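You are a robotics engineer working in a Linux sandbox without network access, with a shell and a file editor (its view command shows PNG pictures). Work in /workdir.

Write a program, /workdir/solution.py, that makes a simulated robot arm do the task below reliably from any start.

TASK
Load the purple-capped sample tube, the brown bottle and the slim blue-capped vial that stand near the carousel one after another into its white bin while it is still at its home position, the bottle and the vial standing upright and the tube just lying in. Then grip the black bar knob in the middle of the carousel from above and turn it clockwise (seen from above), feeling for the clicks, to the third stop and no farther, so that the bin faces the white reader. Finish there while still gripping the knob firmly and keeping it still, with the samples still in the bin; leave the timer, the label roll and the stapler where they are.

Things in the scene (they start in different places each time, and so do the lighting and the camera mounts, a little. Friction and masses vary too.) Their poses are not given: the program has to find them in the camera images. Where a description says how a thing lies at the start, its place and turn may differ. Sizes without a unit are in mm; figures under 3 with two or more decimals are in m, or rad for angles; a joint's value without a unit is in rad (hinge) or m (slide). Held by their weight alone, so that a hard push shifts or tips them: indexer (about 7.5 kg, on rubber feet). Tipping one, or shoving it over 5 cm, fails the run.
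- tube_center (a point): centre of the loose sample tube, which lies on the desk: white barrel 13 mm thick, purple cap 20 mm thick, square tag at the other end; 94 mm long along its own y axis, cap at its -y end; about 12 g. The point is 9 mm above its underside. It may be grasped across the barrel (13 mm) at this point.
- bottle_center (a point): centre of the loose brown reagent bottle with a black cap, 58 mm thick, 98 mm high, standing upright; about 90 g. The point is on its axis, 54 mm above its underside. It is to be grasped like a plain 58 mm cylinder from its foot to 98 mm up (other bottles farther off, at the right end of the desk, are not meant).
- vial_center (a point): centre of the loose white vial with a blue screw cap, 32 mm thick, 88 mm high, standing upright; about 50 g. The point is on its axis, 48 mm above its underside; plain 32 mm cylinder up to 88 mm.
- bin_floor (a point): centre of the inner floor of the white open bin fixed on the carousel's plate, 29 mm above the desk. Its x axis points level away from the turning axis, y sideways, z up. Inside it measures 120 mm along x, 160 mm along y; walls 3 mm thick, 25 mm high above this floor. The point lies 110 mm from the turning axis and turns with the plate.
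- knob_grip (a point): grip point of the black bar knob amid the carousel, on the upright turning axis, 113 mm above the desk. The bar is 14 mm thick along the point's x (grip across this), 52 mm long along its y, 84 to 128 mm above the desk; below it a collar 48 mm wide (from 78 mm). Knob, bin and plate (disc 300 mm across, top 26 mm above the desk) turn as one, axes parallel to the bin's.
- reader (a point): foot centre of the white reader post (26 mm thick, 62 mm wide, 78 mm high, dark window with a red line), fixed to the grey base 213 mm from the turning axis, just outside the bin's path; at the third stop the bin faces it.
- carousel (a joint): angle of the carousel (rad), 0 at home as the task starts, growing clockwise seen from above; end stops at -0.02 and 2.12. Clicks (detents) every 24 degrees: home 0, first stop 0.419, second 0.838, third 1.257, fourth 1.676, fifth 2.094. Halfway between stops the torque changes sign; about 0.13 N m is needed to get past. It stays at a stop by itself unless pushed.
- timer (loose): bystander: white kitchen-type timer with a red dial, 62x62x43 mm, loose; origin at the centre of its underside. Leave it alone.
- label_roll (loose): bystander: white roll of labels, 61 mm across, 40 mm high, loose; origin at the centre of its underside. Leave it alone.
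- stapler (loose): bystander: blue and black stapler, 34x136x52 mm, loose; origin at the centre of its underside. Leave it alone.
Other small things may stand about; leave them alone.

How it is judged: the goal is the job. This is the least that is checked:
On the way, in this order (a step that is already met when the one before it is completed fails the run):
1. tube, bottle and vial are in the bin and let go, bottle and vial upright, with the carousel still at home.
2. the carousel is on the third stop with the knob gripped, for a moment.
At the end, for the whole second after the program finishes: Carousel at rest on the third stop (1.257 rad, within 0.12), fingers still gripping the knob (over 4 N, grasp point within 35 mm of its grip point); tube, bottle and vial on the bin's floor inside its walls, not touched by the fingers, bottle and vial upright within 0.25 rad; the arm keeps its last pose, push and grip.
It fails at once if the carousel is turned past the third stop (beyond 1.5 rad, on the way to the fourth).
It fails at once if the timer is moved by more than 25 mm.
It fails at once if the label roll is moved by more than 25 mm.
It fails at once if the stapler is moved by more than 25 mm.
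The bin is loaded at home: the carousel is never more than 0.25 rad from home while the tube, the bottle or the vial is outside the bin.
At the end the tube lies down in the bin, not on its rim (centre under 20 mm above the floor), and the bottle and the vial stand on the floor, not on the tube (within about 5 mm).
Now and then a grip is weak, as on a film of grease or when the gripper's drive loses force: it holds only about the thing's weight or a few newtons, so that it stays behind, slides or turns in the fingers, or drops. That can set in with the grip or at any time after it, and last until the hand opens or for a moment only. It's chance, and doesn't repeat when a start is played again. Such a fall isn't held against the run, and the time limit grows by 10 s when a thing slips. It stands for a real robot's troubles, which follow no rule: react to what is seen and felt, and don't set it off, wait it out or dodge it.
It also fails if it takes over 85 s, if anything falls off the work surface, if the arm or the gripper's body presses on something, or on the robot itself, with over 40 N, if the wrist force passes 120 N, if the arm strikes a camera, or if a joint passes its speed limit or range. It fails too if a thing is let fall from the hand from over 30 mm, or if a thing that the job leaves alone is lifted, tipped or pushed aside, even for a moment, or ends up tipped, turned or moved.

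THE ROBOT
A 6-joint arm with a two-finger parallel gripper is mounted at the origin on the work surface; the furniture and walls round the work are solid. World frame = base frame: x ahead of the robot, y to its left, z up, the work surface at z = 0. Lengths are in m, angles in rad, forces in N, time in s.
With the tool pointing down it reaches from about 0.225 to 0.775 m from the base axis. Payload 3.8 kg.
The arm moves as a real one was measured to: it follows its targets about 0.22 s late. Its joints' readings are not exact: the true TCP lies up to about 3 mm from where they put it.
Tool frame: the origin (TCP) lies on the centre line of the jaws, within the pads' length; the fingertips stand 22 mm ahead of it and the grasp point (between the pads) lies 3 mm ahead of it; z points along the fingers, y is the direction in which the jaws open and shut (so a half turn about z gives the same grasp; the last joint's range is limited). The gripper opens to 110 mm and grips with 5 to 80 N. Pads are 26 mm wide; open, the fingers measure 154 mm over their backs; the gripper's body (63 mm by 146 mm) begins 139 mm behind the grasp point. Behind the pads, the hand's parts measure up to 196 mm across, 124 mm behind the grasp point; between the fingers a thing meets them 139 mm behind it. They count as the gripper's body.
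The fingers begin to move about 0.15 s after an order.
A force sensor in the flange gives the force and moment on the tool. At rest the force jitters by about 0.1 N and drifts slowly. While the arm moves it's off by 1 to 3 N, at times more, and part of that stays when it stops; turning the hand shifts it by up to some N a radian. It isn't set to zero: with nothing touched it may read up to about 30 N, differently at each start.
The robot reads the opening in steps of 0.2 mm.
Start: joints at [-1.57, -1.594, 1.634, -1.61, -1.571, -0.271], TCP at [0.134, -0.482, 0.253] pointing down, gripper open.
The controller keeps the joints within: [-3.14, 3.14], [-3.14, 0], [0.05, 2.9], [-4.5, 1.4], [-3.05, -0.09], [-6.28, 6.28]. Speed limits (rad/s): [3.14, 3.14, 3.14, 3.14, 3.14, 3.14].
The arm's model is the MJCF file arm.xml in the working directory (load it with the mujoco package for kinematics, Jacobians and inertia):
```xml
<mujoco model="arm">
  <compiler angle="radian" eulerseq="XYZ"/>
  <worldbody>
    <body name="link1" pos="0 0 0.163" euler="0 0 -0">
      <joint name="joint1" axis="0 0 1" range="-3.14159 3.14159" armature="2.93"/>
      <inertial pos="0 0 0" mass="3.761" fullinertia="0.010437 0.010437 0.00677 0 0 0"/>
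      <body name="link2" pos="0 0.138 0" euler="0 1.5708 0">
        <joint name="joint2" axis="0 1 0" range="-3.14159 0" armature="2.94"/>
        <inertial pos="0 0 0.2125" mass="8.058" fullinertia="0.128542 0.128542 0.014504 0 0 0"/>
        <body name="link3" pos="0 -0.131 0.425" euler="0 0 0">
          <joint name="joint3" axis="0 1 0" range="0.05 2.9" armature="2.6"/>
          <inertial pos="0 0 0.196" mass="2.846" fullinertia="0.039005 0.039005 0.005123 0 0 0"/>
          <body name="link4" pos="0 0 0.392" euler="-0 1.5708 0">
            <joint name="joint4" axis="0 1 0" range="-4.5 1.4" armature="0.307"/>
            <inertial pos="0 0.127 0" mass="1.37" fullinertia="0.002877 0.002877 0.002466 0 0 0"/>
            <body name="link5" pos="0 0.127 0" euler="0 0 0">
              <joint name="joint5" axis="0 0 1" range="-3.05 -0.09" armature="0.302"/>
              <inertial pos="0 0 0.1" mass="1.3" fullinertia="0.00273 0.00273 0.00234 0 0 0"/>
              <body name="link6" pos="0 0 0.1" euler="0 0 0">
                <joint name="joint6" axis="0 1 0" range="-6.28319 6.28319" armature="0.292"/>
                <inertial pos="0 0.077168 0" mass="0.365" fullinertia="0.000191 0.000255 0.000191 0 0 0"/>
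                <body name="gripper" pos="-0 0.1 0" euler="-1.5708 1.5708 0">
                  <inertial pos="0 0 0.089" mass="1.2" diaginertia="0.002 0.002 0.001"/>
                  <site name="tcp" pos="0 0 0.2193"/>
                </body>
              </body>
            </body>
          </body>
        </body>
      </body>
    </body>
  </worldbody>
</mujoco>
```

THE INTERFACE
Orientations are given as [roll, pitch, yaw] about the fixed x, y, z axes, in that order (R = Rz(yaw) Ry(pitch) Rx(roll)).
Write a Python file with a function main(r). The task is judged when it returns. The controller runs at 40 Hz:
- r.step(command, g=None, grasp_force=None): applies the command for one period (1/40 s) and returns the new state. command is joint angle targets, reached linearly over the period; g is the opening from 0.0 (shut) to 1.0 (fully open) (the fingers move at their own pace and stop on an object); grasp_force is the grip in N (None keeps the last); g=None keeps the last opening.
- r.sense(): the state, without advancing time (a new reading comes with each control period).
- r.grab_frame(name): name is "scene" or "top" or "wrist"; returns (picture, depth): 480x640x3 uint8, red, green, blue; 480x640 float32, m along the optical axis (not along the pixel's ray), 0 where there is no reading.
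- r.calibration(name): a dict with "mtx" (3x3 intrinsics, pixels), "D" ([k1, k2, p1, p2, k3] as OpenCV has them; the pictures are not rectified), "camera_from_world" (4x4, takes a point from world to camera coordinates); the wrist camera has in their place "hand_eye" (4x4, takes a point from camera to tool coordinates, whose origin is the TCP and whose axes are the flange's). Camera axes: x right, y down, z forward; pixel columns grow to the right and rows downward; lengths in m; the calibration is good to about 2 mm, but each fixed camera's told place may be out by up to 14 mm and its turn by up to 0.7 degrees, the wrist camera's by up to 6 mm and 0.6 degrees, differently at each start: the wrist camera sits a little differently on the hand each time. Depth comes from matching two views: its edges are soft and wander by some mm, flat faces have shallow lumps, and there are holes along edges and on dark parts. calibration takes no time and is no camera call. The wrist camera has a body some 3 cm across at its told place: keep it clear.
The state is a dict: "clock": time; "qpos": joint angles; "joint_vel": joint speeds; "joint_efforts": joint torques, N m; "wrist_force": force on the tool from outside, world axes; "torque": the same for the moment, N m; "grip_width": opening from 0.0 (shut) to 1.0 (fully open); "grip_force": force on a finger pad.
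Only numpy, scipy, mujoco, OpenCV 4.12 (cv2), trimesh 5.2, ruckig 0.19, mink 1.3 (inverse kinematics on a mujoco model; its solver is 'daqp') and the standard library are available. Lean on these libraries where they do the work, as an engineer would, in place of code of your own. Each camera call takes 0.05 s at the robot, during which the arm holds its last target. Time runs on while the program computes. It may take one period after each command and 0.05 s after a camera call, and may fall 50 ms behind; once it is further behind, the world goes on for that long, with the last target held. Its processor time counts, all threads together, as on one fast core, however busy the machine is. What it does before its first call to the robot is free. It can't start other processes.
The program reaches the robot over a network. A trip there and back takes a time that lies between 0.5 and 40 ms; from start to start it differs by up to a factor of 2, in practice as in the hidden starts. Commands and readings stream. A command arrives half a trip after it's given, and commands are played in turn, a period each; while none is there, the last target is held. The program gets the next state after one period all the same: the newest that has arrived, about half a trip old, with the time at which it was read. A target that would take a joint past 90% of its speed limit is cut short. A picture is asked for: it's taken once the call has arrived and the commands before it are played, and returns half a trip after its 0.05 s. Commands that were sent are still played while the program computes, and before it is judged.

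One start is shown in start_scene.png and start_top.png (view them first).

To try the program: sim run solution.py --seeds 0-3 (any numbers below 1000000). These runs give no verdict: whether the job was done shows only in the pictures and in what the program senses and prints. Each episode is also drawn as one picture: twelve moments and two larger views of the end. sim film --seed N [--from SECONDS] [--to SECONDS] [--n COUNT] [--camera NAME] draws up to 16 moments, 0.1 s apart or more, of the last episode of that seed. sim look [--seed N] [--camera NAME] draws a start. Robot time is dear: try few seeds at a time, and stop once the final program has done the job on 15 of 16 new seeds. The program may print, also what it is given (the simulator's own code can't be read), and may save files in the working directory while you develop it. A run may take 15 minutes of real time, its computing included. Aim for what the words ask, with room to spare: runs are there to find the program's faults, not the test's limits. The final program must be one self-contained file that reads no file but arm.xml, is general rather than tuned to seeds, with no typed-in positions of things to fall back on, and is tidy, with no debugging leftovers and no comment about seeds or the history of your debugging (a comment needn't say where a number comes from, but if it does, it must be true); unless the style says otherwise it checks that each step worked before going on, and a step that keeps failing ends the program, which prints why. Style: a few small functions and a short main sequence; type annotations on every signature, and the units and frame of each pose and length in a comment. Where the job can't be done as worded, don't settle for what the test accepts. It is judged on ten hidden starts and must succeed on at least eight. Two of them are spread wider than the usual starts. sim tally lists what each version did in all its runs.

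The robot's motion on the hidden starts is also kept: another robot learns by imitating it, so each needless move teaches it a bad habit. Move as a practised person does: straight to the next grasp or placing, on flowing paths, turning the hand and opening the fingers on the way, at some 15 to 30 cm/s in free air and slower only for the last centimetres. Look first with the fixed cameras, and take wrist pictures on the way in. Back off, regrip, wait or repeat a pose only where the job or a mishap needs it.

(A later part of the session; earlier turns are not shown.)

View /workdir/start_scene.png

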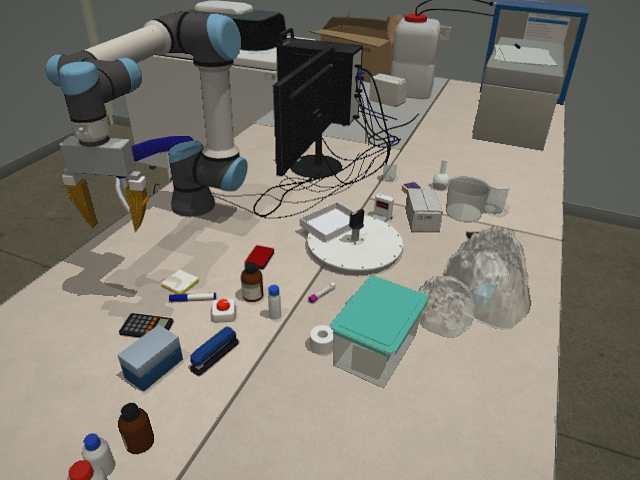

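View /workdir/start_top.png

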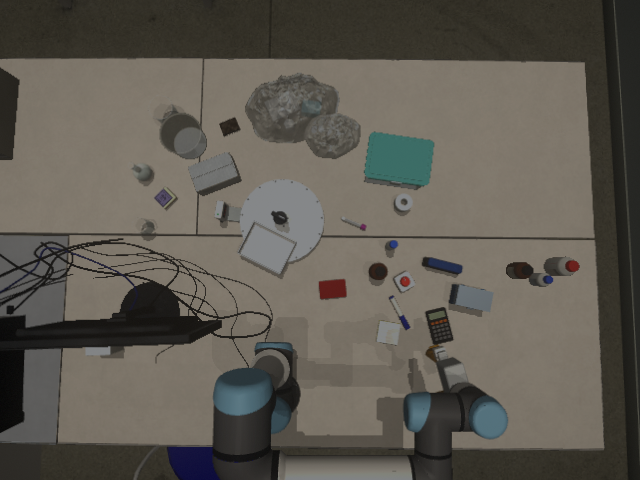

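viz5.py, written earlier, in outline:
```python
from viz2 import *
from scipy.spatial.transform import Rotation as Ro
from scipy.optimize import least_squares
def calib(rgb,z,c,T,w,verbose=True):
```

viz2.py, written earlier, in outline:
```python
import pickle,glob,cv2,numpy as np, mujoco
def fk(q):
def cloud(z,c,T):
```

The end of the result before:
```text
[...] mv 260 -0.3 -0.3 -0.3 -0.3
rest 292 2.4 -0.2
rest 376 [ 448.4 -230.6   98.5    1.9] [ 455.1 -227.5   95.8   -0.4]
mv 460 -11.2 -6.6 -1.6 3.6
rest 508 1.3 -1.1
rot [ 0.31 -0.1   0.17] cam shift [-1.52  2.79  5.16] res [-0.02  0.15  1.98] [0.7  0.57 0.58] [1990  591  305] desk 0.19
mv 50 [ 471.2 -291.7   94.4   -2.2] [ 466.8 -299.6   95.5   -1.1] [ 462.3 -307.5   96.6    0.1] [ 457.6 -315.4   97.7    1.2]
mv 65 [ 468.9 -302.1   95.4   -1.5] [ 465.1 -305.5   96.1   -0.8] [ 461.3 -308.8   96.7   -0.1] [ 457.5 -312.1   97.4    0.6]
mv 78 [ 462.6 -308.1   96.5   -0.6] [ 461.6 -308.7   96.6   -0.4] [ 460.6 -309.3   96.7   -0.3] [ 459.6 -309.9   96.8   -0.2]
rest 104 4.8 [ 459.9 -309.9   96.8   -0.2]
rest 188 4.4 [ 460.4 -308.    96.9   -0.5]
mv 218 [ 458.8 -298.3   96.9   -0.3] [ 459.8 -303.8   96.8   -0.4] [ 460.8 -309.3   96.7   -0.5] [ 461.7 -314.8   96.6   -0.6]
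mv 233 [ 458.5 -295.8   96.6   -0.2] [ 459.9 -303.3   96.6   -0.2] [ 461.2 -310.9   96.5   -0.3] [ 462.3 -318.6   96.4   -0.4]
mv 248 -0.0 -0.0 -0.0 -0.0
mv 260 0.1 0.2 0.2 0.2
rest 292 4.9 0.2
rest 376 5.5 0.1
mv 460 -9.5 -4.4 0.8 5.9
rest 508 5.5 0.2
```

```bash
cd /workdir; cat > viz6.py <<'E'
from viz5 import *
o=[]
for f,sel in zip(sorted(glob.glob('data/m*.pkl')),[(104,376),(188,376)]):
    d=pickle.load(open(f,'rb')); c=d['wrist_cal']; H=calib(*d['wrist'],c,fk(d['state']['qpos']),.11)
    for tag,i,a,b,(rgb,z) in d['pics']:
        if i in sel:
            P=cloud(z,c,fk(b['qpos'])@H); h=P[...,2]
            im=cv2.applyColorMap(np.clip((h+.01)/.14*255,0,255).astype(np.uint8),cv2.COLORMAP_TURBO); im[z==0]=0
            o.append(cv2.resize(im[:320],None,fx=1.5,fy=1.5,interpolation=cv2.INTER_NEAREST))
            k=(z>.23)&(h>.06)&(h<.15)
            n,lab,st,_=cv2.connectedComponentsWithStats(k.astype(np.uint8))
            for j in range(1,n):
                if st[j,4]>300: print(i,st[j],np.median(P[lab==j],0)*1000,np.percentile(h[lab==j],[80,90,97])*1000)
            hsv=cv2.cvtColor(rgb,cv2.COLOR_RGB2HSV)
            k=(abs(hsv[...,0].astype(int)-156)<10)&(hsv[...,1]>100)
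            print('cap',k.sum(),np.percentile(h[k],[10,50,90])*1000 if k.any() else 0)
            if (f,i)==(sorted(glob.glob('data/m*.pkl'))[1],188):
                im2=np.full((700,1600,3),255,np.uint8)
                cap=np.median(P[k&(z>0)],0); kk=(z>0)&(np.linalg.norm(P[...,:2]-cap[:2],axis=-1)<.095)&(h>.006)&(h<.025)
                p=P[kk]; u=np.median(p[:,:2],0)-cap[:2]; u/=np.linalg.norm(u)
                kk=(z>0)&(np.linalg.norm(P[...,:2]-cap[:2],axis=-1)<.12)
                for q,col in zip(P[kk],rgb[kk]):
                    s=(q[:2]-cap[:2])@u; t=np.cross(np.r_[u,0],np.r_[q[:2]-cap[:2],0])[2]
                    if abs(t)<.02 and s>-.02:
                        cv2.circle(im2,(int(s*6000+150),int(200+t*6000)),2,col[::-1].tolist(),-1)
                        if abs(t)<.006: cv2.circle(im2,(int(s*6000+150),int(650-q[2]*6000)),2,col[::-1].tolist(),-1)
                kb=(z>.23)&(h>.095)&(h<.12)&(hsv[...,2]<40); cb=np.median(P[kb],0)
                kk=(z>0)&(np.linalg.norm(P[...,:2]-cb[:2],axis=-1)<.045)
                for q,col in zip(P[kk],rgb[kk]): cv2.circle(im2,(int(np.linalg.norm(q[:2]-cb[:2])*5000+1100),int(650-q[2]*5000)),1,col[::-1].tolist(),-1)
                cv2.imwrite('pics/b.png',im2)
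cv2.imwrite('pics/a.png',np.vstack([np.hstack(o[:2]),np.hstack(o[2:])]))
E
python viz6.py
```

View /workdir/pics/a.png

View /workdir/pics/b.png

```text
rot [-0.12  0.08 -0.23] cam shift [-5.59  1.18  2.44] res [-0.02 -0.18  4.01] [0.82 0.91 0.53] [2013 1609  186] desk 0.1
104 [   0   83   56   58 2364] [558.84 -68.34  91.08] [115.26 124.09 126.83]
104 [ 513  179   85   67 3799] [ 481.34 -483.6    83.7 ] [107.31 108.26 109.01]
104 [ 217  216   43   42 1259] [ 459.76 -229.04   94.45] [95.85 96.32 96.84]
cap 456 [10.22 15.86 93.38]
376 [ 115    0   50   76 2833] [618.56 147.89  75.39] [76.51 76.93 77.59]
376 [ 364   67   77   72 3108] [558.12 -46.76 113.24] [126.81 127.37 128.06]
376 [ 554  219   57   41 1632] [ 458.47 -214.45   87.55] [95.6  96.15 96.61]
cap 446 [ 8.81 15.3  45.48]
rot [ 0.31 -0.1   0.17] cam shift [-1.52  2.79  5.16] res [-0.02  0.15  1.98] [0.7  0.57 0.58] [1990  591  305] desk 0.19
188 [  61  167   82   65 3720] [ 625.46 -339.17   82.93] [106.35 107.24 107.9 ]
188 [ 294  210   37   42 1222] [ 461.3  -313.28   95.84] [96.88 97.28 97.72]
cap 393 [13.54 18.04 19.88]
376 [ 190    0   41   65 2358] [616.85  89.3   76.39] [77.45 77.88 78.49]
376 [ 453    0   94   76 4001] [ 601.59 -114.66  108.95] [126.96 127.8  128.6 ]
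cap 137 [ 87.34 105.27 394.62]
```

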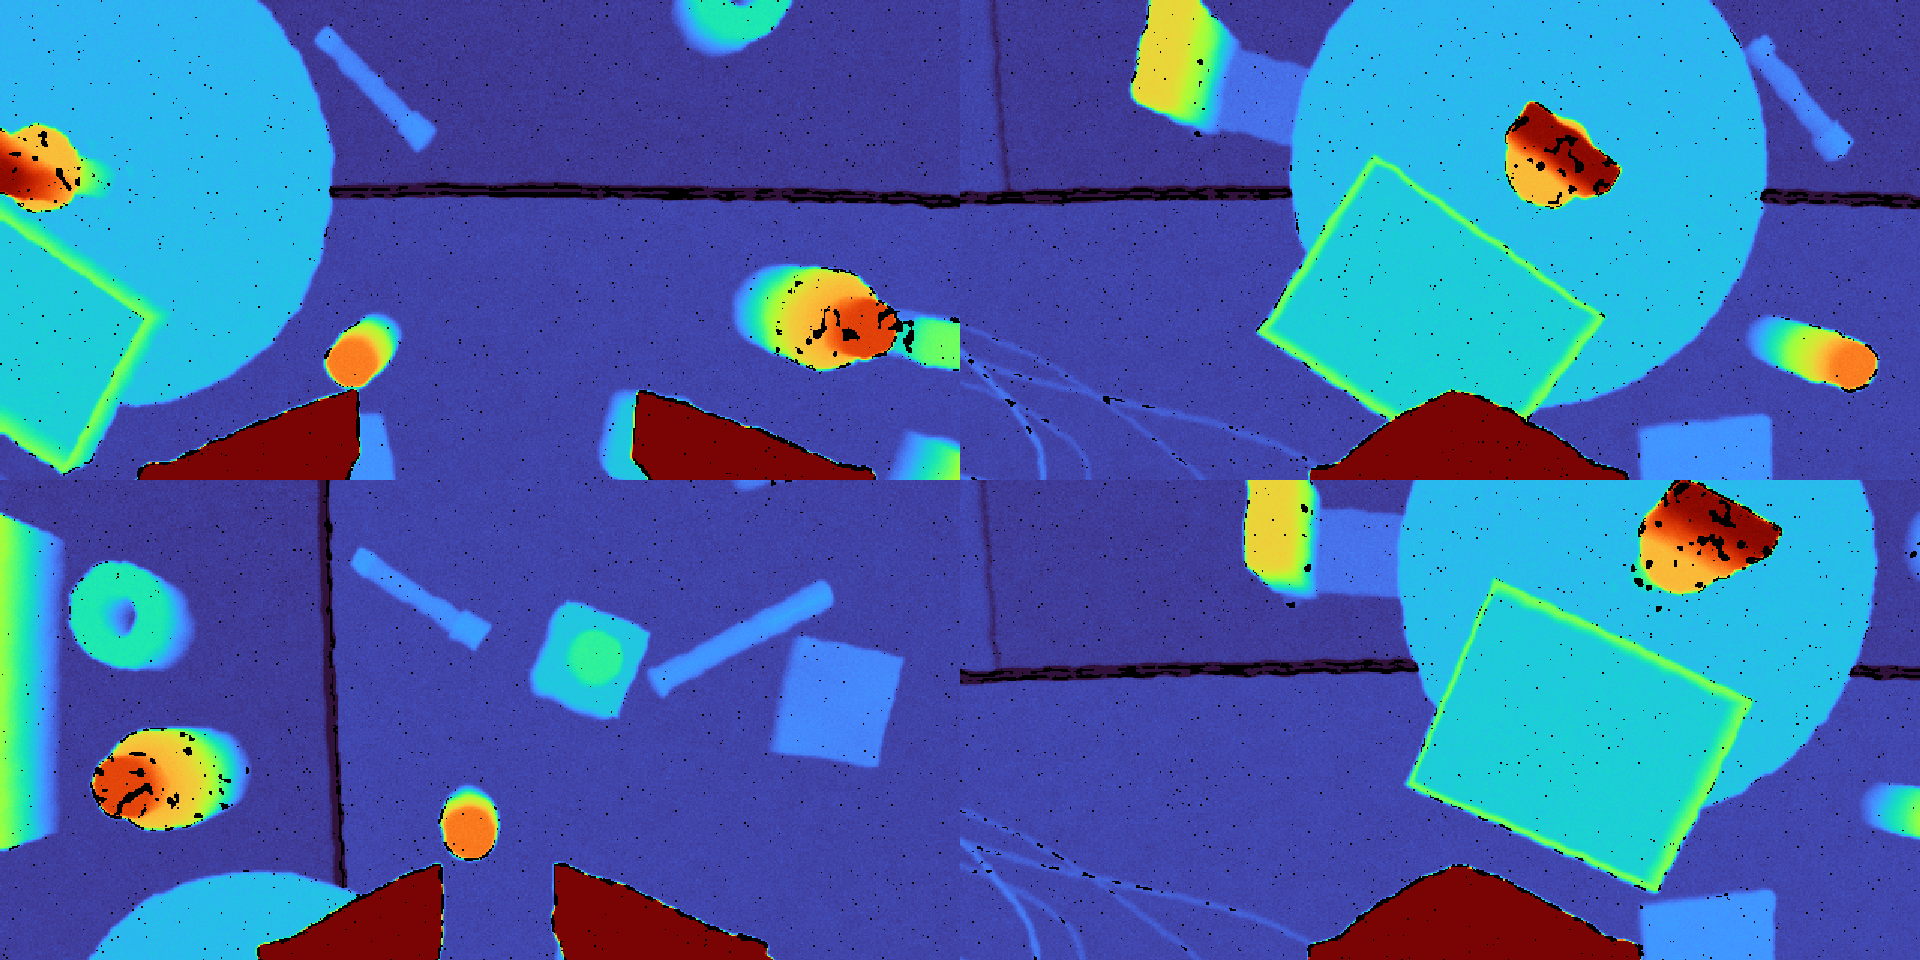

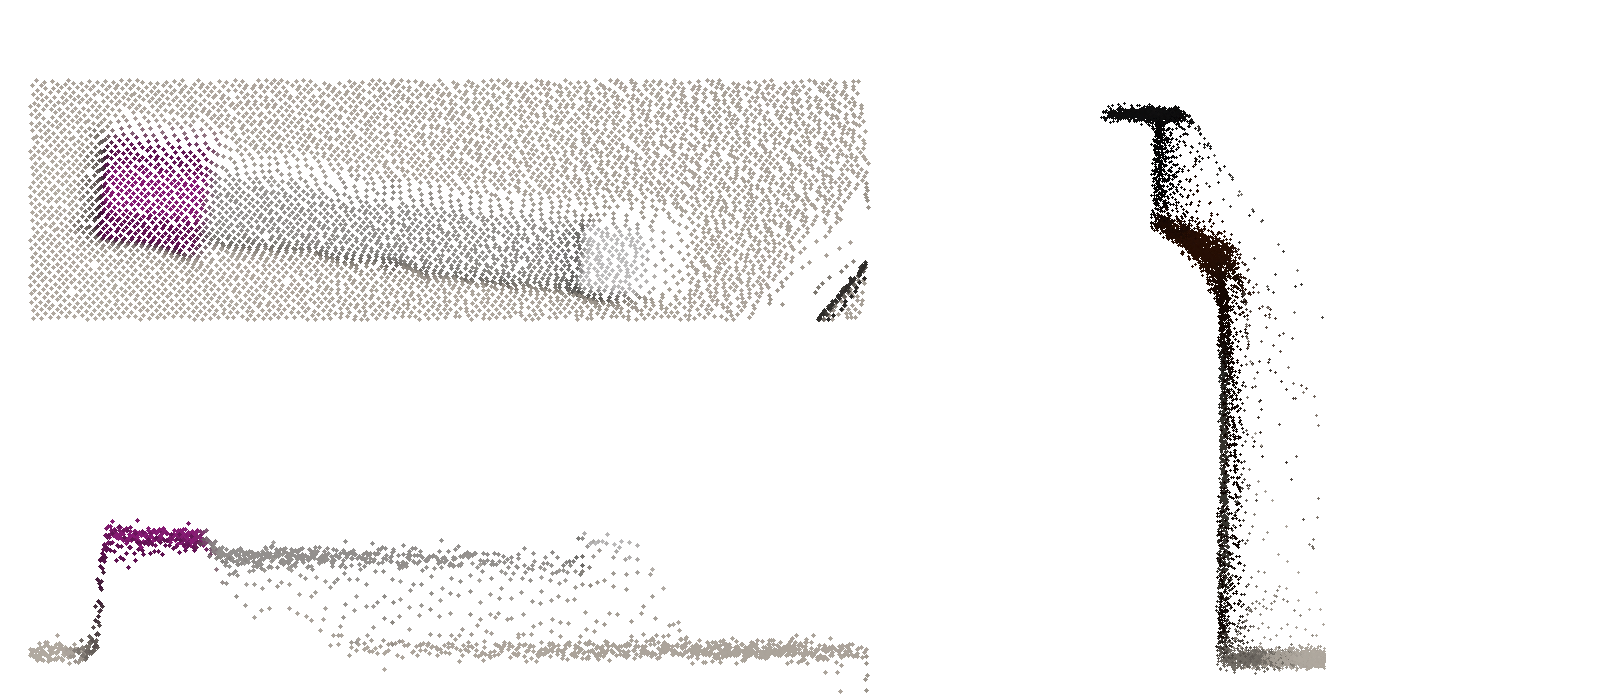

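```bash
cd /workdir; cat > solution.py <<'E'
"""Load a tube, a bottle and a vial into the carousel's bin, then turn it to the reader.

Lengths are in m, angles in rad, forces in N, times in s. A pose is [x, y, z, yaw, tilt]
in the world frame, with the rotation Rz(yaw) Ry(tilt). It places
  - a sample: origin at its centre, z along its axis towards the cap (tilt 0 is upright);
  - the carousel: origin on the turning axis at desk level, x towards the bin;
  - the hand: origin at the TCP, with a further half turn about x (tilt 0 points down).
"""
from collections.abc import Callable, Iterator
from dataclasses import dataclass
from typing import Any

import cv2
import mink
import mujoco
import numpy as np
import ruckig
import trimesh
from scipy.optimize import least_squares
from scipy.spatial.transform import Rotation

Array = np.ndarray

PERIOD = 0.025                 # s, one control step
EXPOSURE = 0.05                # s, from a picture to the state that follows it
SPEED, CREEP = 0.27, 0.07      # m/s, in free air and over the last centimetres
TRIES = 4                      # for each sample and for the knob
REACH = (0.225, 0.775)         # m from the base axis

STROKE = 0.110                 # m, full opening
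TIP, PAD = 0.022, 0.013        # m, tool frame: z of the fingertips, half a pad's width
GRIP = 30.0                    # N
BUMP = 12.0                    # N, change of wrist force that counts as a contact

BIN_X, BIN_FLOOR = 0.110, 0.029        # m, carousel frame: centre of the bin's floor
BIN_HALF = np.array([0.060, 0.080])    # m, half its inside along x and y
PLATE_RADIUS, PLATE_TOP = 0.150, 0.026  # m
KNOB_Z, KNOB_WIDTH = 0.113, 0.014      # m: grip point above the desk, thickness of the bar
CLICK, STOPS = np.radians(24), 3       # rad between stops; stops from home to the reader


class Failure(Exception):
    """A step that keeps failing; the message says why."""


# ---------------------------------------------------------------- geometry

def frame(pose: Array) -> Array:
    """4x4 world-from-body transform of a pose (or a stack of them)."""
    out = np.zeros(pose.shape[:-1] + (4, 4))
    out[..., :3, :3] = Rotation.from_euler("ZY", pose[..., 3:]).as_matrix()
    out[..., :3, 3], out[..., 3, 3] = pose[..., :3], 1.0
    return out


def tool_frame(pose: Array) -> Array:
    """4x4 world-from-tool transform of a hand pose."""
    return frame(pose) * [1, -1, -1, 1]


def moved(transform: Array, points: Array) -> Array:
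    """Points (m) taken through a 4x4 transform."""
    return points @ transform[:3, :3].T + transform[:3, 3]


def local(transform: Array, points: Array) -> Array:
    """World points (m) in the frame that a 4x4 transform places."""
    return (points - transform[:3, 3]) @ transform[:3, :3]


def nearest_turn(angle: float, to: float, period: float = 2 * np.pi) -> float:
    """The angle (rad), give or take whole periods, that lies closest to another."""
    return angle + period * round((to - angle) / period)


def skin(mesh: trimesh.Trimesh, count: int) -> Array:
    """Rows of [point (m), outward normal] spread over a mesh, in its own frame."""
    points, faces = trimesh.sample.sample_surface(mesh, count, seed=0)
    return np.c_[points, mesh.face_normals[faces]]


def lathe(outline: list[tuple[float, float]], count: int) -> Array:
    """Skin of a body turned about z; the outline is (radius, z) in mm, foot first."""
    return skin(trimesh.creation.revolve(np.array(outline) / 1000, sections=48), count)


def block(size: tuple[float, ...], centre: tuple[float, ...], count: int, yaw: float = 0.0) -> Array:
    """Skin of a box (mm), swung by yaw (rad) about the origin."""
    mesh = trimesh.creation.box(np.array(size) / 1000).apply_translation(np.array(centre) / 1000)
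    return skin(mesh.apply_transform(frame(np.array([0, 0, 0, yaw, 0]))), count)


TURNTABLE = np.vstack([                                     # carousel frame
    lathe([(150, 20), (150, 26), (146, 26)], 240),          # rim of the plate
    block((14, 52, 44), (0, 0, 106), 80),                   # bar of the knob
    lathe([(24, 78), (24, 84), (8, 84)], 30),               # its collar
    *(block((3, 166, 25), (110 + side * 61.5, 0, 41.5), 90) for side in (-1, 1)),
    *(block((126, 3, 25), (110, side * 81.5, 41.5), 70) for side in (-1, 1))])
CAROUSEL = np.vstack([TURNTABLE, block((26, 62, 40), (213, 0, 58), 80, -STOPS * CLICK)])


@dataclass(eq=False)
class Sample:
    name: str
    skin: Array                        # its surface, own frame
    width: float                       # m, where it is gripped
    stands: bool                       # belongs upright rather than lying
    hsv: tuple[tuple[int, ...], ...]   # bounds of its telling colour
    mark: float                        # m along its axis, from the centre to that colour
    slot: tuple[float, float]          # m, its place in the bin, from the floor's centre
    pose: Array | None = None          # where it was last seen

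    def points(self, pose: Array | None = None) -> Array:
        """Its surface (m, world) at a pose, by default where it was last seen."""
        return moved(frame(self.pose if pose is None else pose), self.skin[:, :3])

    def drop(self, tilt: float) -> float:
        """Height (m) of its centre above its lowest point at a tilt (rad)."""
        return -self.points(np.array([0, 0, 0, 0, tilt]))[:, 2].min()


def make_samples() -> list[Sample]:
    """The samples in loading order; the outlines include the caps."""
    tube = [(0, -47), (6.5, -47), (6.5, 29), (9.5, 29), (9.5, 47), (0, 47)]
    bottle = [(0, -54), (29, -54), (29, 18), (24, 28), (15, 33), (15, 54), (0, 54)]
    vial = [(0, -48), (16, -48), (16, 28), (14.5, 32), (14.5, 48), (0, 48)]
    return [
        Sample("tube", lathe(tube, 300), 0.013, False, ((140, 70, 25), (170, 255, 255)), 0.038, (-0.030, 0.0)),
        Sample("bottle", lathe(bottle, 400), 0.058, True, ((2, 55, 8), (17, 255, 90)), 0.0, (0.021, -0.040)),
        Sample("vial", lathe(vial, 400), 0.032, True, ((105, 100, 40), (122, 255, 255)), 0.040, (0.024, 0.046))]


# ---------------------------------------------------------------- seeing

@dataclass
class View:
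    """A rectified colour and depth picture."""
    hsv: Array
    depth: Array       # m along the optical axis, 0 where unknown
    lens: Array        # 3x3 intrinsics, pixels
    mount: Array       # 4x4 world-from-camera
    slack: float       # m, how far a surface may seem from where it is

    def cloud(self, mask: Array | None = None, stride: int = 1) -> Array:
        """World points (m) of the pixels in a mask."""
        known = self.depth > 0 if mask is None else (self.depth > 0) & mask
        row, col = np.nonzero(known[::stride, ::stride])
        row, col = row * stride, col * stride
        rays = np.c_[col, row, np.ones(len(col))] @ np.linalg.inv(self.lens).T
        return moved(self.mount, rays * self.depth[row, col, None])

    def pixels(self, points: Array) -> Array:
        """(column, row) of world points (m)."""
        image = local(self.mount, points) @ self.lens.T
        return np.rint(image[:, :2] / image[:, 2:]).astype(np.int32)


def make_view(picture: tuple[Array, Array], calibration: dict[str, Array], mount: Array, slack: float) -> View:
    """Rectify a camera's picture and close the small holes in its depth."""
    colour, depth = picture
    lens = calibration["mtx"]
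    maps = cv2.initUndistortRectifyMap(lens, calibration["D"], None, lens, depth.shape[::-1], cv2.CV_32FC1)
    far = np.where(depth > 0, depth, np.float32(np.inf))
    around = cv2.erode(far, np.ones((5, 5), np.uint8))
    depth = np.where(depth > 0, depth, np.where(around < 10, around, 0)).astype(np.float32)
    depth = cv2.remap(cv2.medianBlur(depth, 3), *maps, cv2.INTER_NEAREST)
    depth[[0, -1]] = depth[:, [0, -1]] = 0
    return View(cv2.cvtColor(cv2.remap(colour, *maps, cv2.INTER_LINEAR), cv2.COLOR_RGB2HSV), depth, lens, mount, slack)


def evidence(view: View, surface: Array, poses: Array) -> tuple[Array, Array]:
    """For each pose, the shares of a body's surface that the depth confirms and that it sees through."""
    points, step = surface[:, :3], surface[:, 3:] * view.slack
    probes = np.c_[np.vstack([points - step, points + step]), np.ones(2 * len(points))]
    cameras = view.lens @ np.linalg.inv(view.mount)[:3] @ frame(poses)
    col, row, depth = np.moveaxis(cameras.astype(np.float32) @ probes.T.astype(np.float32), 1, 0)
    height, width = view.depth.shape
    seen = view.depth[np.clip(row / depth + 0.5, 0, height - 1).astype(np.int32),
                      np.clip(col / depth + 0.5, 0, width - 1).astype(np.int32)]
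    inside, outside = np.split((seen - depth) / view.slack, 2, axis=1)   # > 0: in free air
    confirmed = np.clip(outside, 0, 1) * np.clip(-inside, 0, 1) * (inside > -0.06 / view.slack)
    return confirmed.mean(1), np.clip(inside, 0, 1).mean(1)


def fit(view: View, surface: Array, guesses: Array, spread: list[float]) -> tuple[Array, float, float]:
    """The pose that best explains the depth, and its evidence, by a cross-entropy search from the best guess."""
    def ranked(poses: Array) -> Array:
        confirmed, denied = evidence(view, surface, poses)
        return poses[np.argsort(0.5 * denied - confirmed)]

    random, sigma = np.random.default_rng(0), np.array(spread)
    pose = ranked(np.atleast_2d(guesses))[0]
    for _ in range(7):
        best = ranked(pose + sigma * random.standard_normal((64, 5)))[:8]
        pose, sigma = best.mean(0), 0.35 * sigma + 0.65 * best.std(0)
    confirmed, denied = evidence(view, surface, pose[None])
    return pose, confirmed[0], denied[0]


def level(view: View) -> None:
    """Correct a fixed camera's mount so that the desk lies at z = 0."""
    points = view.cloud(stride=4)
    points = points[np.hypot(points[:, 0], points[:, 1]) < 1.0]
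    design, plane = np.c_[points[:, :2], np.ones(len(points))], np.zeros(3)
    for band in (0.04, 0.015, 0.007, 0.005):
        desk = abs(points[:, 2] - design @ plane) < band
        plane = np.linalg.lstsq(design[desk], points[desk, 2], rcond=None)[0]
    view.mount[:3, :3] = Rotation.from_rotvec([-plane[1], plane[0], 0]).as_matrix() @ view.mount[:3, :3]
    view.mount[2, 3] -= plane @ [*view.mount[:2, 3], 1]


def align(view: View, wrist: View) -> None:
    """Shift a fixed camera's mount so that the things on the desk lie where the wrist camera has them."""
    points = wrist.cloud(stride=6)
    points = points[(points[:, 2] > 0.01) & (points[:, 2] < 0.15)]
    if len(points) > 100:
        tops = np.c_[points, np.tile([0, 0, 1], (len(points), 1))]
        view.mount[:2, 3] -= fit(view, tops, np.zeros(5), [0.01, 0.01, 0, 0, 0])[0][:2]


def hand_eye_correction(view: View, tool: Array, opening: float) -> Array:
    """4x4 correction, tool frame, that puts the fingers' flat faces and the desk where they must be."""
    orange = cv2.inRange(view.hsv, (10, 90, 0), (30, 255, 255))
    fingers = local(tool, view.cloud((cv2.erode(orange, np.ones((9, 9), np.uint8)) > 0) & (view.depth < 0.23), 3))
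    desk = view.cloud(stride=8)
    desk = local(tool, desk[abs(desk[:, 2]) < 0.015])

    def transform(shift: Array) -> Array:
        return mink.SE3.exp(shift).as_matrix()

    def misfit(shift: Array) -> Array:
        x, y, z = moved(transform(shift), fingers).T
        off_faces = np.min([x + PAD, abs(y) - opening / 2, z + 0.1008], axis=0)   # front, inner, root
        return np.r_[off_faces, 0.5 * moved(tool @ transform(shift), desk)[:, 2], 0.05 * shift]

    return transform(least_squares(misfit, np.zeros(6), loss="cauchy", f_scale=0.001, x_scale=0.01, max_nfev=15).x)


def find_carousel(view: View) -> Array:
    """Pose of the carousel at home, from a view from above."""
    heights = np.zeros(view.depth.shape, np.float32)
    heights[view.depth > 0] = view.cloud()[:, 2]
    radius = round(view.lens[0, 0] * PLATE_RADIUS / (view.mount[2, 3] - PLATE_TOP))
    disc = cv2.getStructuringElement(cv2.MORPH_ELLIPSE, (2 * radius + 1,) * 2).astype(np.float32)
    cover = cv2.filter2D((abs(heights - PLATE_TOP - 0.004) < 0.012).astype(np.float32), -1, disc)
    centre = view.cloud(cover > 0.98 * cover.max()).mean(0)
    centre += (view.mount[:3, 3] - centre) * (PLATE_TOP - centre[2]) / (view.mount[2, 3] - centre[2])
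    guesses = np.array([[*centre[:2], 0, yaw, 0] for yaw in np.radians(np.arange(0, 360, 3))])
    pose, confirmed, _ = fit(view, CAROUSEL, guesses, [0.006, 0.006, 0, 0.04, 0])
    if confirmed < 0.1:
        raise Failure("the carousel is not to be seen")
    return pose


def rest_guesses(sample: Sample, spot: Array, carousel: Array) -> Iterator[tuple[Array, list[float]]]:
    """Poses, and their spread, in which a sample may rest with its colour showing at a spot (m, world)."""
    floors = [0.0, BIN_FLOOR] if np.linalg.norm(spot[:2] - carousel[:2]) < 0.2 else [0.0]
    for floor in floors:
        if sample.stands:
            yield np.array([*spot[:2], floor + sample.drop(0), 0, 0]), [0.008, 0.008, 0.002, 0, 0]
        yaw = np.radians(np.arange(0, 360, 6))
        poses = np.tile([*spot[:2], floor + sample.drop(np.pi / 2), 0, np.pi / 2], (len(yaw), 1))
        poses[:, :2] -= sample.mark * np.c_[np.cos(yaw), np.sin(yaw)]
        poses[:, 3] = yaw
        yield poses, [0.005, 0.005, 0.002, 0.08, 0.1 if floor else 0.0]


def search(view: View, sample: Sample, carousel: Array) -> Array | None:
    """Pose of a sample anywhere within reach: patches of its colour suggest, its shape decides."""
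    coloured = cv2.inRange(view.hsv, *sample.hsv) > 0
    points = view.cloud(coloured)
    coloured &= view.depth > 0
    coloured[coloured] = (points[:, 2] > 0.005) & (points[:, 2] < 0.15) & (np.hypot(*points[:, :2].T) < REACH[1] + 0.05)
    count, labels, stats, _ = cv2.connectedComponentsWithStats(coloured.astype(np.uint8))
    found = []
    for label in np.argsort(-stats[1:, cv2.CC_STAT_AREA])[:8] + 1:
        if stats[label, cv2.CC_STAT_AREA] >= 8:
            spot = np.median(view.cloud(labels == label), axis=0)
            found += [fit(view, sample.skin, *guess) for guess in rest_guesses(sample, spot, carousel)]
    return sorted(found, key=lambda f: 0.5*f[2] - f[1])
E
cat > t1.py <<'E'
import pickle,glob,time
from solution import *
from viz2 import fk,fs
np.set_printoptions(suppress=True,linewidth=200,precision=3)
def setup(d):
    T=fk(d['state']['qpos']); c=d['wrist_cal']
    w=make_view(d['wrist'],c,T@c['hand_eye'],.003); E=hand_eye_correction(w,T,.11); H=E@c['hand_eye']; w.mount=T@H
    vs=[]
    for n in ('top','scene'):
        v=make_view(d[n],d[n+'_cal'],np.linalg.inv(d[n+'_cal']['camera_from_world']),.004); level(v); m0=v.mount[:2,3].copy(); align(v,w); vs.append(v); print(n,'shift',(v.mount[:2,3]-m0)*1000,end=' ')
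    print('cam',1000*(H-c['hand_eye'])[:3,3])
    return H,vs
def draw(v,items):
    im=cv2.cvtColor(v.hsv,cv2.COLOR_HSV2BGR); im=cv2.resize(im,None,fx=2,fy=2)
    for sk,p in items:
        im_=local(v.mount,moved(frame(p),sk[:,:3]))@v.lens.T
        for u in (im_[:,:2]/im_[:,2:]*2+1).astype(int):
            if 0<=u[0]<1280 and 0<=u[1]<960: im[u[1],u[0]]=(0,255,0)
    return im
if __name__=='__main__':
  S=make_samples(); ims=[]
  for f in fs:
    d=pickle.load(open(f,'rb')); t=time.process_time(); H,(v,sc)=setup(d); t1=time.process_time()
    car=find_carousel(v); print('car',car,evidence(v,CAROUSEL,car[None]),round(t1-t,3),round(time.process_time()-t1,3)); items=[(CAROUSEL,car)]
    for s in S:
      for vv in (v,sc):
        t=time.process_time(); F=search(vv,s,car); print('  ',s.name,round(time.process_time()-t,3),*[f'{p} {a:.2f} {b:.2f} |' for p,a,b in F[:3]])
        if vv is v: items.append((s.skin,F[0][0]))
    ims.append(draw(v,items)[260:740,340:980])
  cv2.imwrite('pics/a.png',np.vstack([np.hstack(ims[i:i+3]) for i in (0,3,6)]))
E
OMP_NUM_THREADS=1 OPENBLAS_NUM_THREADS=1 python t1.py
```

View /workdir/pics/a.png

```text
top shift [-11.733  -1.338] scene shift [-5.84   2.345] cam [-4.422  3.447  2.932]
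car [0.547 0.041 0.    2.517 0.   ] (array([0.171], dtype=float32), array([0.464], dtype=float32)) 0.301 0.195
   tube 0.029 [ 0.643 -0.293  0.005  5.828  1.571] 0.36 0.01 |
   tube 0.006
   bottle 0.087 [ 0.429 -0.334  0.053  0.     0.   ] 0.59 0.01 | [ 0.422 -0.312  0.028  1.816  1.571] 0.18 0.46 | [ 0.245 -0.562  0.022  6.31   1.571] 0.01 0.56 |
   bottle 0.047 [ 0.429 -0.334  0.055  0.     0.   ] 0.37 0.01 | [ 0.44  -0.343  0.033  5.411  1.571] 0.19 0.05 |
   vial 0.261 [ 0.483 -0.404  0.042  0.     0.   ] 0.59 0.06 | [ 0.432 -0.607  0.021  1.725  1.571] 0.33 0.06 | [0.287 0.473 0.053 0.    0.   ] 0.23 0.04 |
   vial 0.261 [ 0.485 -0.403  0.049  0.     0.   ] 0.58 0.03 | [ 0.318 -0.698  0.021  5.887  1.571] 0.24 0.01 | [ 0.41  -0.552  0.02   4.979  1.571] 0.24 0.01 |
top shift [ 1.379 -6.708] scene shift [-4.726  1.045] cam [-3.411 -3.168  2.125]
car [ 0.643 -0.073  0.     2.709  0.   ] (array([0.154], dtype=float32), array([0.522], dtype=float32)) 0.24 0.134
   tube 0.034 [ 0.444 -0.298  0.004  1.836  1.571] 0.38 0.00 |
   tube 0.03 [ 0.445 -0.295  0.008  1.862  1.571] 0.49 0.01 |
   bottle 0.201 [ 0.491 -0.522  0.055  0.     0.   ] 0.52 0.05 | [0.663 0.141 0.046 0.    0.   ] 0.22 0.42 | [ 0.489 -0.505  0.029  1.768  1.571] 0.18 0.44 |
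   bottle 0.088 [ 0.493 -0.524  0.055  0.     0.   ] 0.53 0.01 | [ 0.496 -0.528  0.034  5.449  1.571] 0.15 0.28 | [ 0.267 -0.571  0.023  2.551  1.571] 0.06 0.38 |
   vial 0.189 [ 0.59  -0.374  0.045  0.     0.   ] 0.57 0.07 | [ 0.427 -0.581  0.02   1.978  1.571] 0.31 0.04 | [-0.22   0.177  0.019  1.196  1.571] 0.06 0.01 |
   vial 0.297 [ 0.588 -0.371  0.047  0.     0.   ] 0.52 0.02 | [ 0.572 -0.343  0.018  5.256  1.571] 0.21 0.02 | [ 0.417 -0.541  0.023  5.09   1.571] 0.14 0.01 |
top shift [-9.728  0.026] scene shift [ 4.656 -8.813] cam [-5.562  1.186  2.299]
car [ 0.558 -0.056  0.     2.533  0.   ] (array([0.178], dtype=float32), array([0.455], dtype=float32)) 0.212 0.119
   tube 0.029 [ 0.613 -0.232  0.004  3.867  1.571] 0.39 0.01 |
   tube 0.029 [ 0.61  -0.231  0.007  3.924  1.571] 0.43 0.03 |
   bottle 0.135 [ 0.474 -0.5    0.056  0.     0.   ] 0.55 0.02 | [0.62  0.154 0.051 0.    0.   ] 0.23 0.43 | [ 0.47  -0.487  0.031  1.702  1.571] 0.19 0.41 |
   bottle 0.088 [ 0.475 -0.501  0.056  0.     0.   ] 0.53 0.01 | [ 0.475 -0.506  0.034  5.256  1.571] 0.15 0.27 | [ 0.254 -0.567  0.023  5.346  1.571] 0.03 0.47 |
   vial 0.231 [ 0.451 -0.229  0.044  0.     0.   ] 0.62 0.09 | [ 0.447 -0.658  0.023  1.516  1.571] 0.31 0.02 | [ 0.367 -0.619  0.038  0.     0.   ] 0.24 0.12 |
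   vial 0.234 [ 0.452 -0.229  0.042  0.     0.   ] 0.52 0.06 | [ 0.439 -0.198  0.021  5.108  1.571] 0.24 0.02 | [ 0.442 -0.608  0.018  4.761  1.571] 0.16 0.01 |
top shift [-5.64  -1.046] scene shift [ 3.678 -9.493] cam [-0.846  1.608  3.28 ]
car [0.591 0.002 0.    2.641 0.   ] (array([0.177], dtype=float32), array([0.437], dtype=float32)) 0.226 0.161
   tube 0.031 [ 0.532 -0.372  0.006  4.654  1.571] 0.37 0.03 |
   tube 0.03 [ 0.528 -0.373  0.009  4.784  1.571] 0.43 0.01 |
   bottle 0.086 [ 0.657 -0.307  0.054  0.     0.   ] 0.57 0.05 | [ 0.643 -0.297  0.028  2.417  1.571] 0.20 0.45 | [ 0.246 -0.554  0.022  0.191  1.571] 0.02 0.55 |
   bottle 0.16 [ 0.652 -0.31   0.051  0.     0.   ] 0.40 0.03 | [ 0.652 -0.311  0.054  0.     0.   ] 0.37 0.05 | [ 0.667 -0.328  0.022  5.425  1.571] 0.11 0.07 |
   vial 0.17 [ 0.392 -0.296  0.042  0.     0.   ] 0.60 0.04 | [ 0.454 -0.535  0.021  4.686  1.571] 0.36 0.04 | [ 0.39  -0.252  0.007  4.826  1.571] 0.07 0.21 |
   vial 0.293 [ 0.391 -0.293  0.049  0.     0.   ] 0.51 0.03 | [ 0.371 -0.269  0.022  5.37   1.571] 0.29 0.02 | [ 0.318 -0.704  0.018 -0.307  1.571] 0.24 0.02 |
top shift [-2.972 -2.68 ] scene shift [-3.729 -0.206] cam [ 2.928  2.512 -1.076]
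car [ 0.584 -0.081  0.     2.52   0.   ] (array([0.147], dtype=float32), array([0.511], dtype=float32)) 0.207 0.116
   tube 0.03 [ 0.581 -0.307  0.004  4.209  1.571] 0.34 0.01 |
   tube 0.03 [ 0.575 -0.298  0.007  4.275  1.571] 0.40 0.00 |
   bottle 0.13 [ 0.356 -0.311  0.054  0.     0.   ] 0.50 0.01 | [0.647 0.13  0.044 0.    0.   ] 0.26 0.36 | [ 0.361 -0.292  0.028  1.207  1.571] 0.16 0.43 |
   bottle 0.131 [ 0.354 -0.31   0.051  0.     0.   ] 0.51 0.01 | [ 0.357 -0.318  0.033  5.308  1.571] 0.16 0.29 | [ 0.268 -0.574  0.019  2.684  1.571] 0.09 0.31 |
   vial 0.25 [ 0.477 -0.44   0.044  0.     0.   ] 0.54 0.02 | [ 0.449 -0.583  0.018  1.591  1.571] 0.31 0.04 | [ 0.463 -0.47   0.014  1.132  1.571] 0.14 0.23 |
   vial 0.335 [ 0.478 -0.441  0.046  0.     0.   ] 0.53 0.07 | [ 0.46  -0.414  0.023  5.329  1.571] 0.28 0.01 | [ 0.321 -0.704  0.021  5.982  1.571] 0.23 0.01 |
top shift [ 2.333 -8.985] scene shift [ 6.306 -1.108] cam [ 0.392  0.756 -4.205]
car [0.551 0.029 0.    2.487 0.   ] (array([0.165], dtype=float32), array([0.494], dtype=float32)) 0.228 0.153
   tube 0.028 [ 0.442 -0.324  0.008  2.154  1.571] 0.41 0.01 |
   tube 0.028 [ 0.441 -0.321  0.009  2.204  1.571] 0.47 0.03 |
   bottle 0.08 [ 0.443 -0.454  0.057  0.     0.   ] 0.55 0.01 | [ 0.436 -0.438  0.032  1.837  1.571] 0.20 0.42 | [ 0.235 -0.557  0.022  0.327  1.571] 0.01 0.57 |
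   bottle 0.047 [ 0.441 -0.45   0.054  0.     0.   ] 0.50 0.01 | [ 0.445 -0.454  0.032  5.416  1.571] 0.14 0.27 |
   vial 0.178 [ 0.591 -0.238  0.044  0.     0.   ] 0.58 0.02 | [ 0.435 -0.636  0.019  1.532  1.571] 0.30 0.06 | [0.32  0.501 0.011 0.007 1.571] 0.13 0.04 |
   vial 0.192 [ 0.587 -0.225  0.046  0.     0.   ] 0.56 0.06 | [ 0.422 -0.583  0.02   4.688  1.571] 0.25 0.01 | [ 0.319 -0.702  0.02   5.998  1.571] 0.25 0.02 |
top shift [-1.152 -4.178] scene shift [1.761 0.487] cam [-1.417  2.747  5.298]
car [ 0.601 -0.123  0.     2.721  0.   ] (array([0.155], dtype=float32), array([0.483], dtype=float32)) 0.187 0.075
   tube 0.024 [ 0.486 -0.445  0.009  2.499  1.571] 0.42 0.00 |
   tube 0.027 [ 0.49  -0.444  0.009  2.58   1.571] 0.48 0.02 |
   bottle 0.063 [ 0.633 -0.339  0.052  0.     0.   ] 0.55 0.05 | [ 0.617 -0.324  0.029  2.413  1.571] 0.19 0.47 | [ 0.239 -0.56   0.021  0.296  1.571] 0.00 0.55 |
   bottle 0.086 [ 0.634 -0.337  0.054  0.     0.   ] 0.50 0.02 | [ 0.634 -0.337  0.055  0.     0.   ] 0.49 0.03 | [ 0.648 -0.358  0.021  5.246  1.571] 0.13 0.13 |
   vial 0.138 [ 0.455 -0.313  0.045  0.     0.   ] 0.64 0.03 | [ 0.451 -0.609  0.02   1.533  1.571] 0.34 0.03 | [ 0.451 -0.603  0.04   0.     0.   ] 0.17 0.41 |
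   vial 0.166 [ 0.456 -0.311  0.047  0.     0.   ] 0.54 0.03 | [ 0.438 -0.286  0.024  5.333  1.571] 0.23 0.04 | [ 0.439 -0.58   0.02   4.744  1.571] 0.22 0.01 |
top shift [5.048 5.493] scene shift [-1.844 -8.684] cam [-0.783 -1.597  3.02 ]
car [ 0.64  -0.1    0.     2.561  0.   ] (array([0.166], dtype=float32), array([0.491], dtype=float32)) 0.234 0.159
   tube 0.033 [ 0.41  -0.491  0.007  1.027  1.571] 0.40 0.00 |
   tube 0.031 [ 0.41  -0.489  0.009  1.083  1.571] 0.36 0.03 |
   bottle 0.094 [ 0.63  -0.337  0.052  0.     0.   ] 0.52 0.02 | [ 0.617 -0.323  0.032  2.371  1.571] 0.19 0.44 | [ 0.248 -0.563  0.021  0.357  1.571] 0.01 0.58 |
   bottle 0.174 [ 0.632 -0.344  0.055  0.     0.   ] 0.48 0.04 | [0.704 0.103 0.049 0.    0.   ] 0.24 0.29 | [0.693 0.101 0.029 4.99  1.571] 0.16 0.23 |
   vial 0.217 [ 0.493 -0.23   0.046  0.     0.   ] 0.59 0.05 | [ 0.493 -0.231  0.069  0.     0.   ] 0.49 0.35 | [ 0.443 -0.592  0.017  1.265  1.571] 0.28 0.04 |
   vial 0.308 [ 0.493 -0.236  0.047  0.     0.   ] 0.50 0.01 | [ 0.35  -0.711  0.043  0.     0.   ] 0.33 0.18 | [ 0.317 -0.7    0.022  5.952  1.571] 0.25 0.01 |
top shift [-12.678  -8.339] scene shift [12.392 -6.538] cam [-2.259  2.88   3.705]
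car [ 0.658 -0.097  0.     2.664  0.   ] (array([0.181], dtype=float32), array([0.428], dtype=float32)) 0.272 0.15
   tube 0.036 [ 0.395 -0.297  0.007  5.873  1.571] 0.42 0.01 |
   tube 0.034 [ 0.391 -0.295  0.01   5.885  1.571] 0.50 0.00 |
   bottle 0.221 [ 0.606 -0.304  0.053  0.     0.   ] 0.51 0.00 | [0.687 0.121 0.048 0.    0.   ] 0.28 0.35 | [ 0.586 -0.3    0.031  2.973  1.571] 0.18 0.43 |
   bottle 0.15 [ 0.605 -0.304  0.055  0.     0.   ] 0.52 0.01 | [0.694 0.119 0.048 0.    0.   ] 0.29 0.22 | [ 0.602 -0.306  0.034  5.081  1.571] 0.15 0.20 |
   vial 0.182 [ 0.503 -0.387  0.045  0.     0.   ] 0.59 0.07 | [ 0.498 -0.597  0.02   2.061  1.571] 0.29 0.04 | [0.349 0.514 0.008 0.206 1.571] 0.09 0.20 |
   vial 0.347 [ 0.504 -0.387  0.051  0.     0.   ] 0.57 0.05 | [ 0.479 -0.573  0.019  5.283  1.571] 0.24 0.03 | [ 0.487 -0.36   0.02   5.333  1.571] 0.23 0.03 |
top shift [-2.712  3.286] scene shift [-8.195 -7.239] cam [-2.608 -1.652  2.781]
car [ 0.574 -0.007  0.     2.667  0.   ] (array([0.138], dtype=float32), array([0.48], dtype=float32)) 0.234 0.152
   tube 0.035 [ 0.609 -0.341  0.007  2.29   1.571] 0.39 0.01 |
   tube 0.033 [ 0.605 -0.332  0.007  2.259  1.571] 0.48 0.02 |
   bottle 0.238 [ 0.492 -0.515  0.057  0.     0.   ] 0.51 0.02 | [0.604 0.209 0.047 0.    0.   ] 0.28 0.35 | [0.604 0.209 0.048 0.    0.   ] 0.27 0.37 |
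   bottle 0.097 [ 0.495 -0.515  0.054  0.     0.   ] 0.53 0.01 | [ 0.501 -0.52   0.032  5.349  1.571] 0.16 0.30 | [ 0.376 -0.232  0.027  2.728  1.571] 0.05 0.50 |
   vial 0.208 [ 0.441 -0.29   0.043  0.     0.   ] 0.57 0.09 | [ 0.434 -0.62   0.02   1.886  1.571] 0.29 0.06 | [ 0.448 -0.319  0.005  1.952  1.571] 0.09 0.29 |
   vial 0.242 [ 0.439 -0.288  0.05   0.     0.   ] 0.60 0.02 | [ 0.316 -0.702  0.02   5.963  1.571] 0.24 0.01 | [ 0.427 -0.257  0.022  5.124  1.571] 0.24 0.01 |
```

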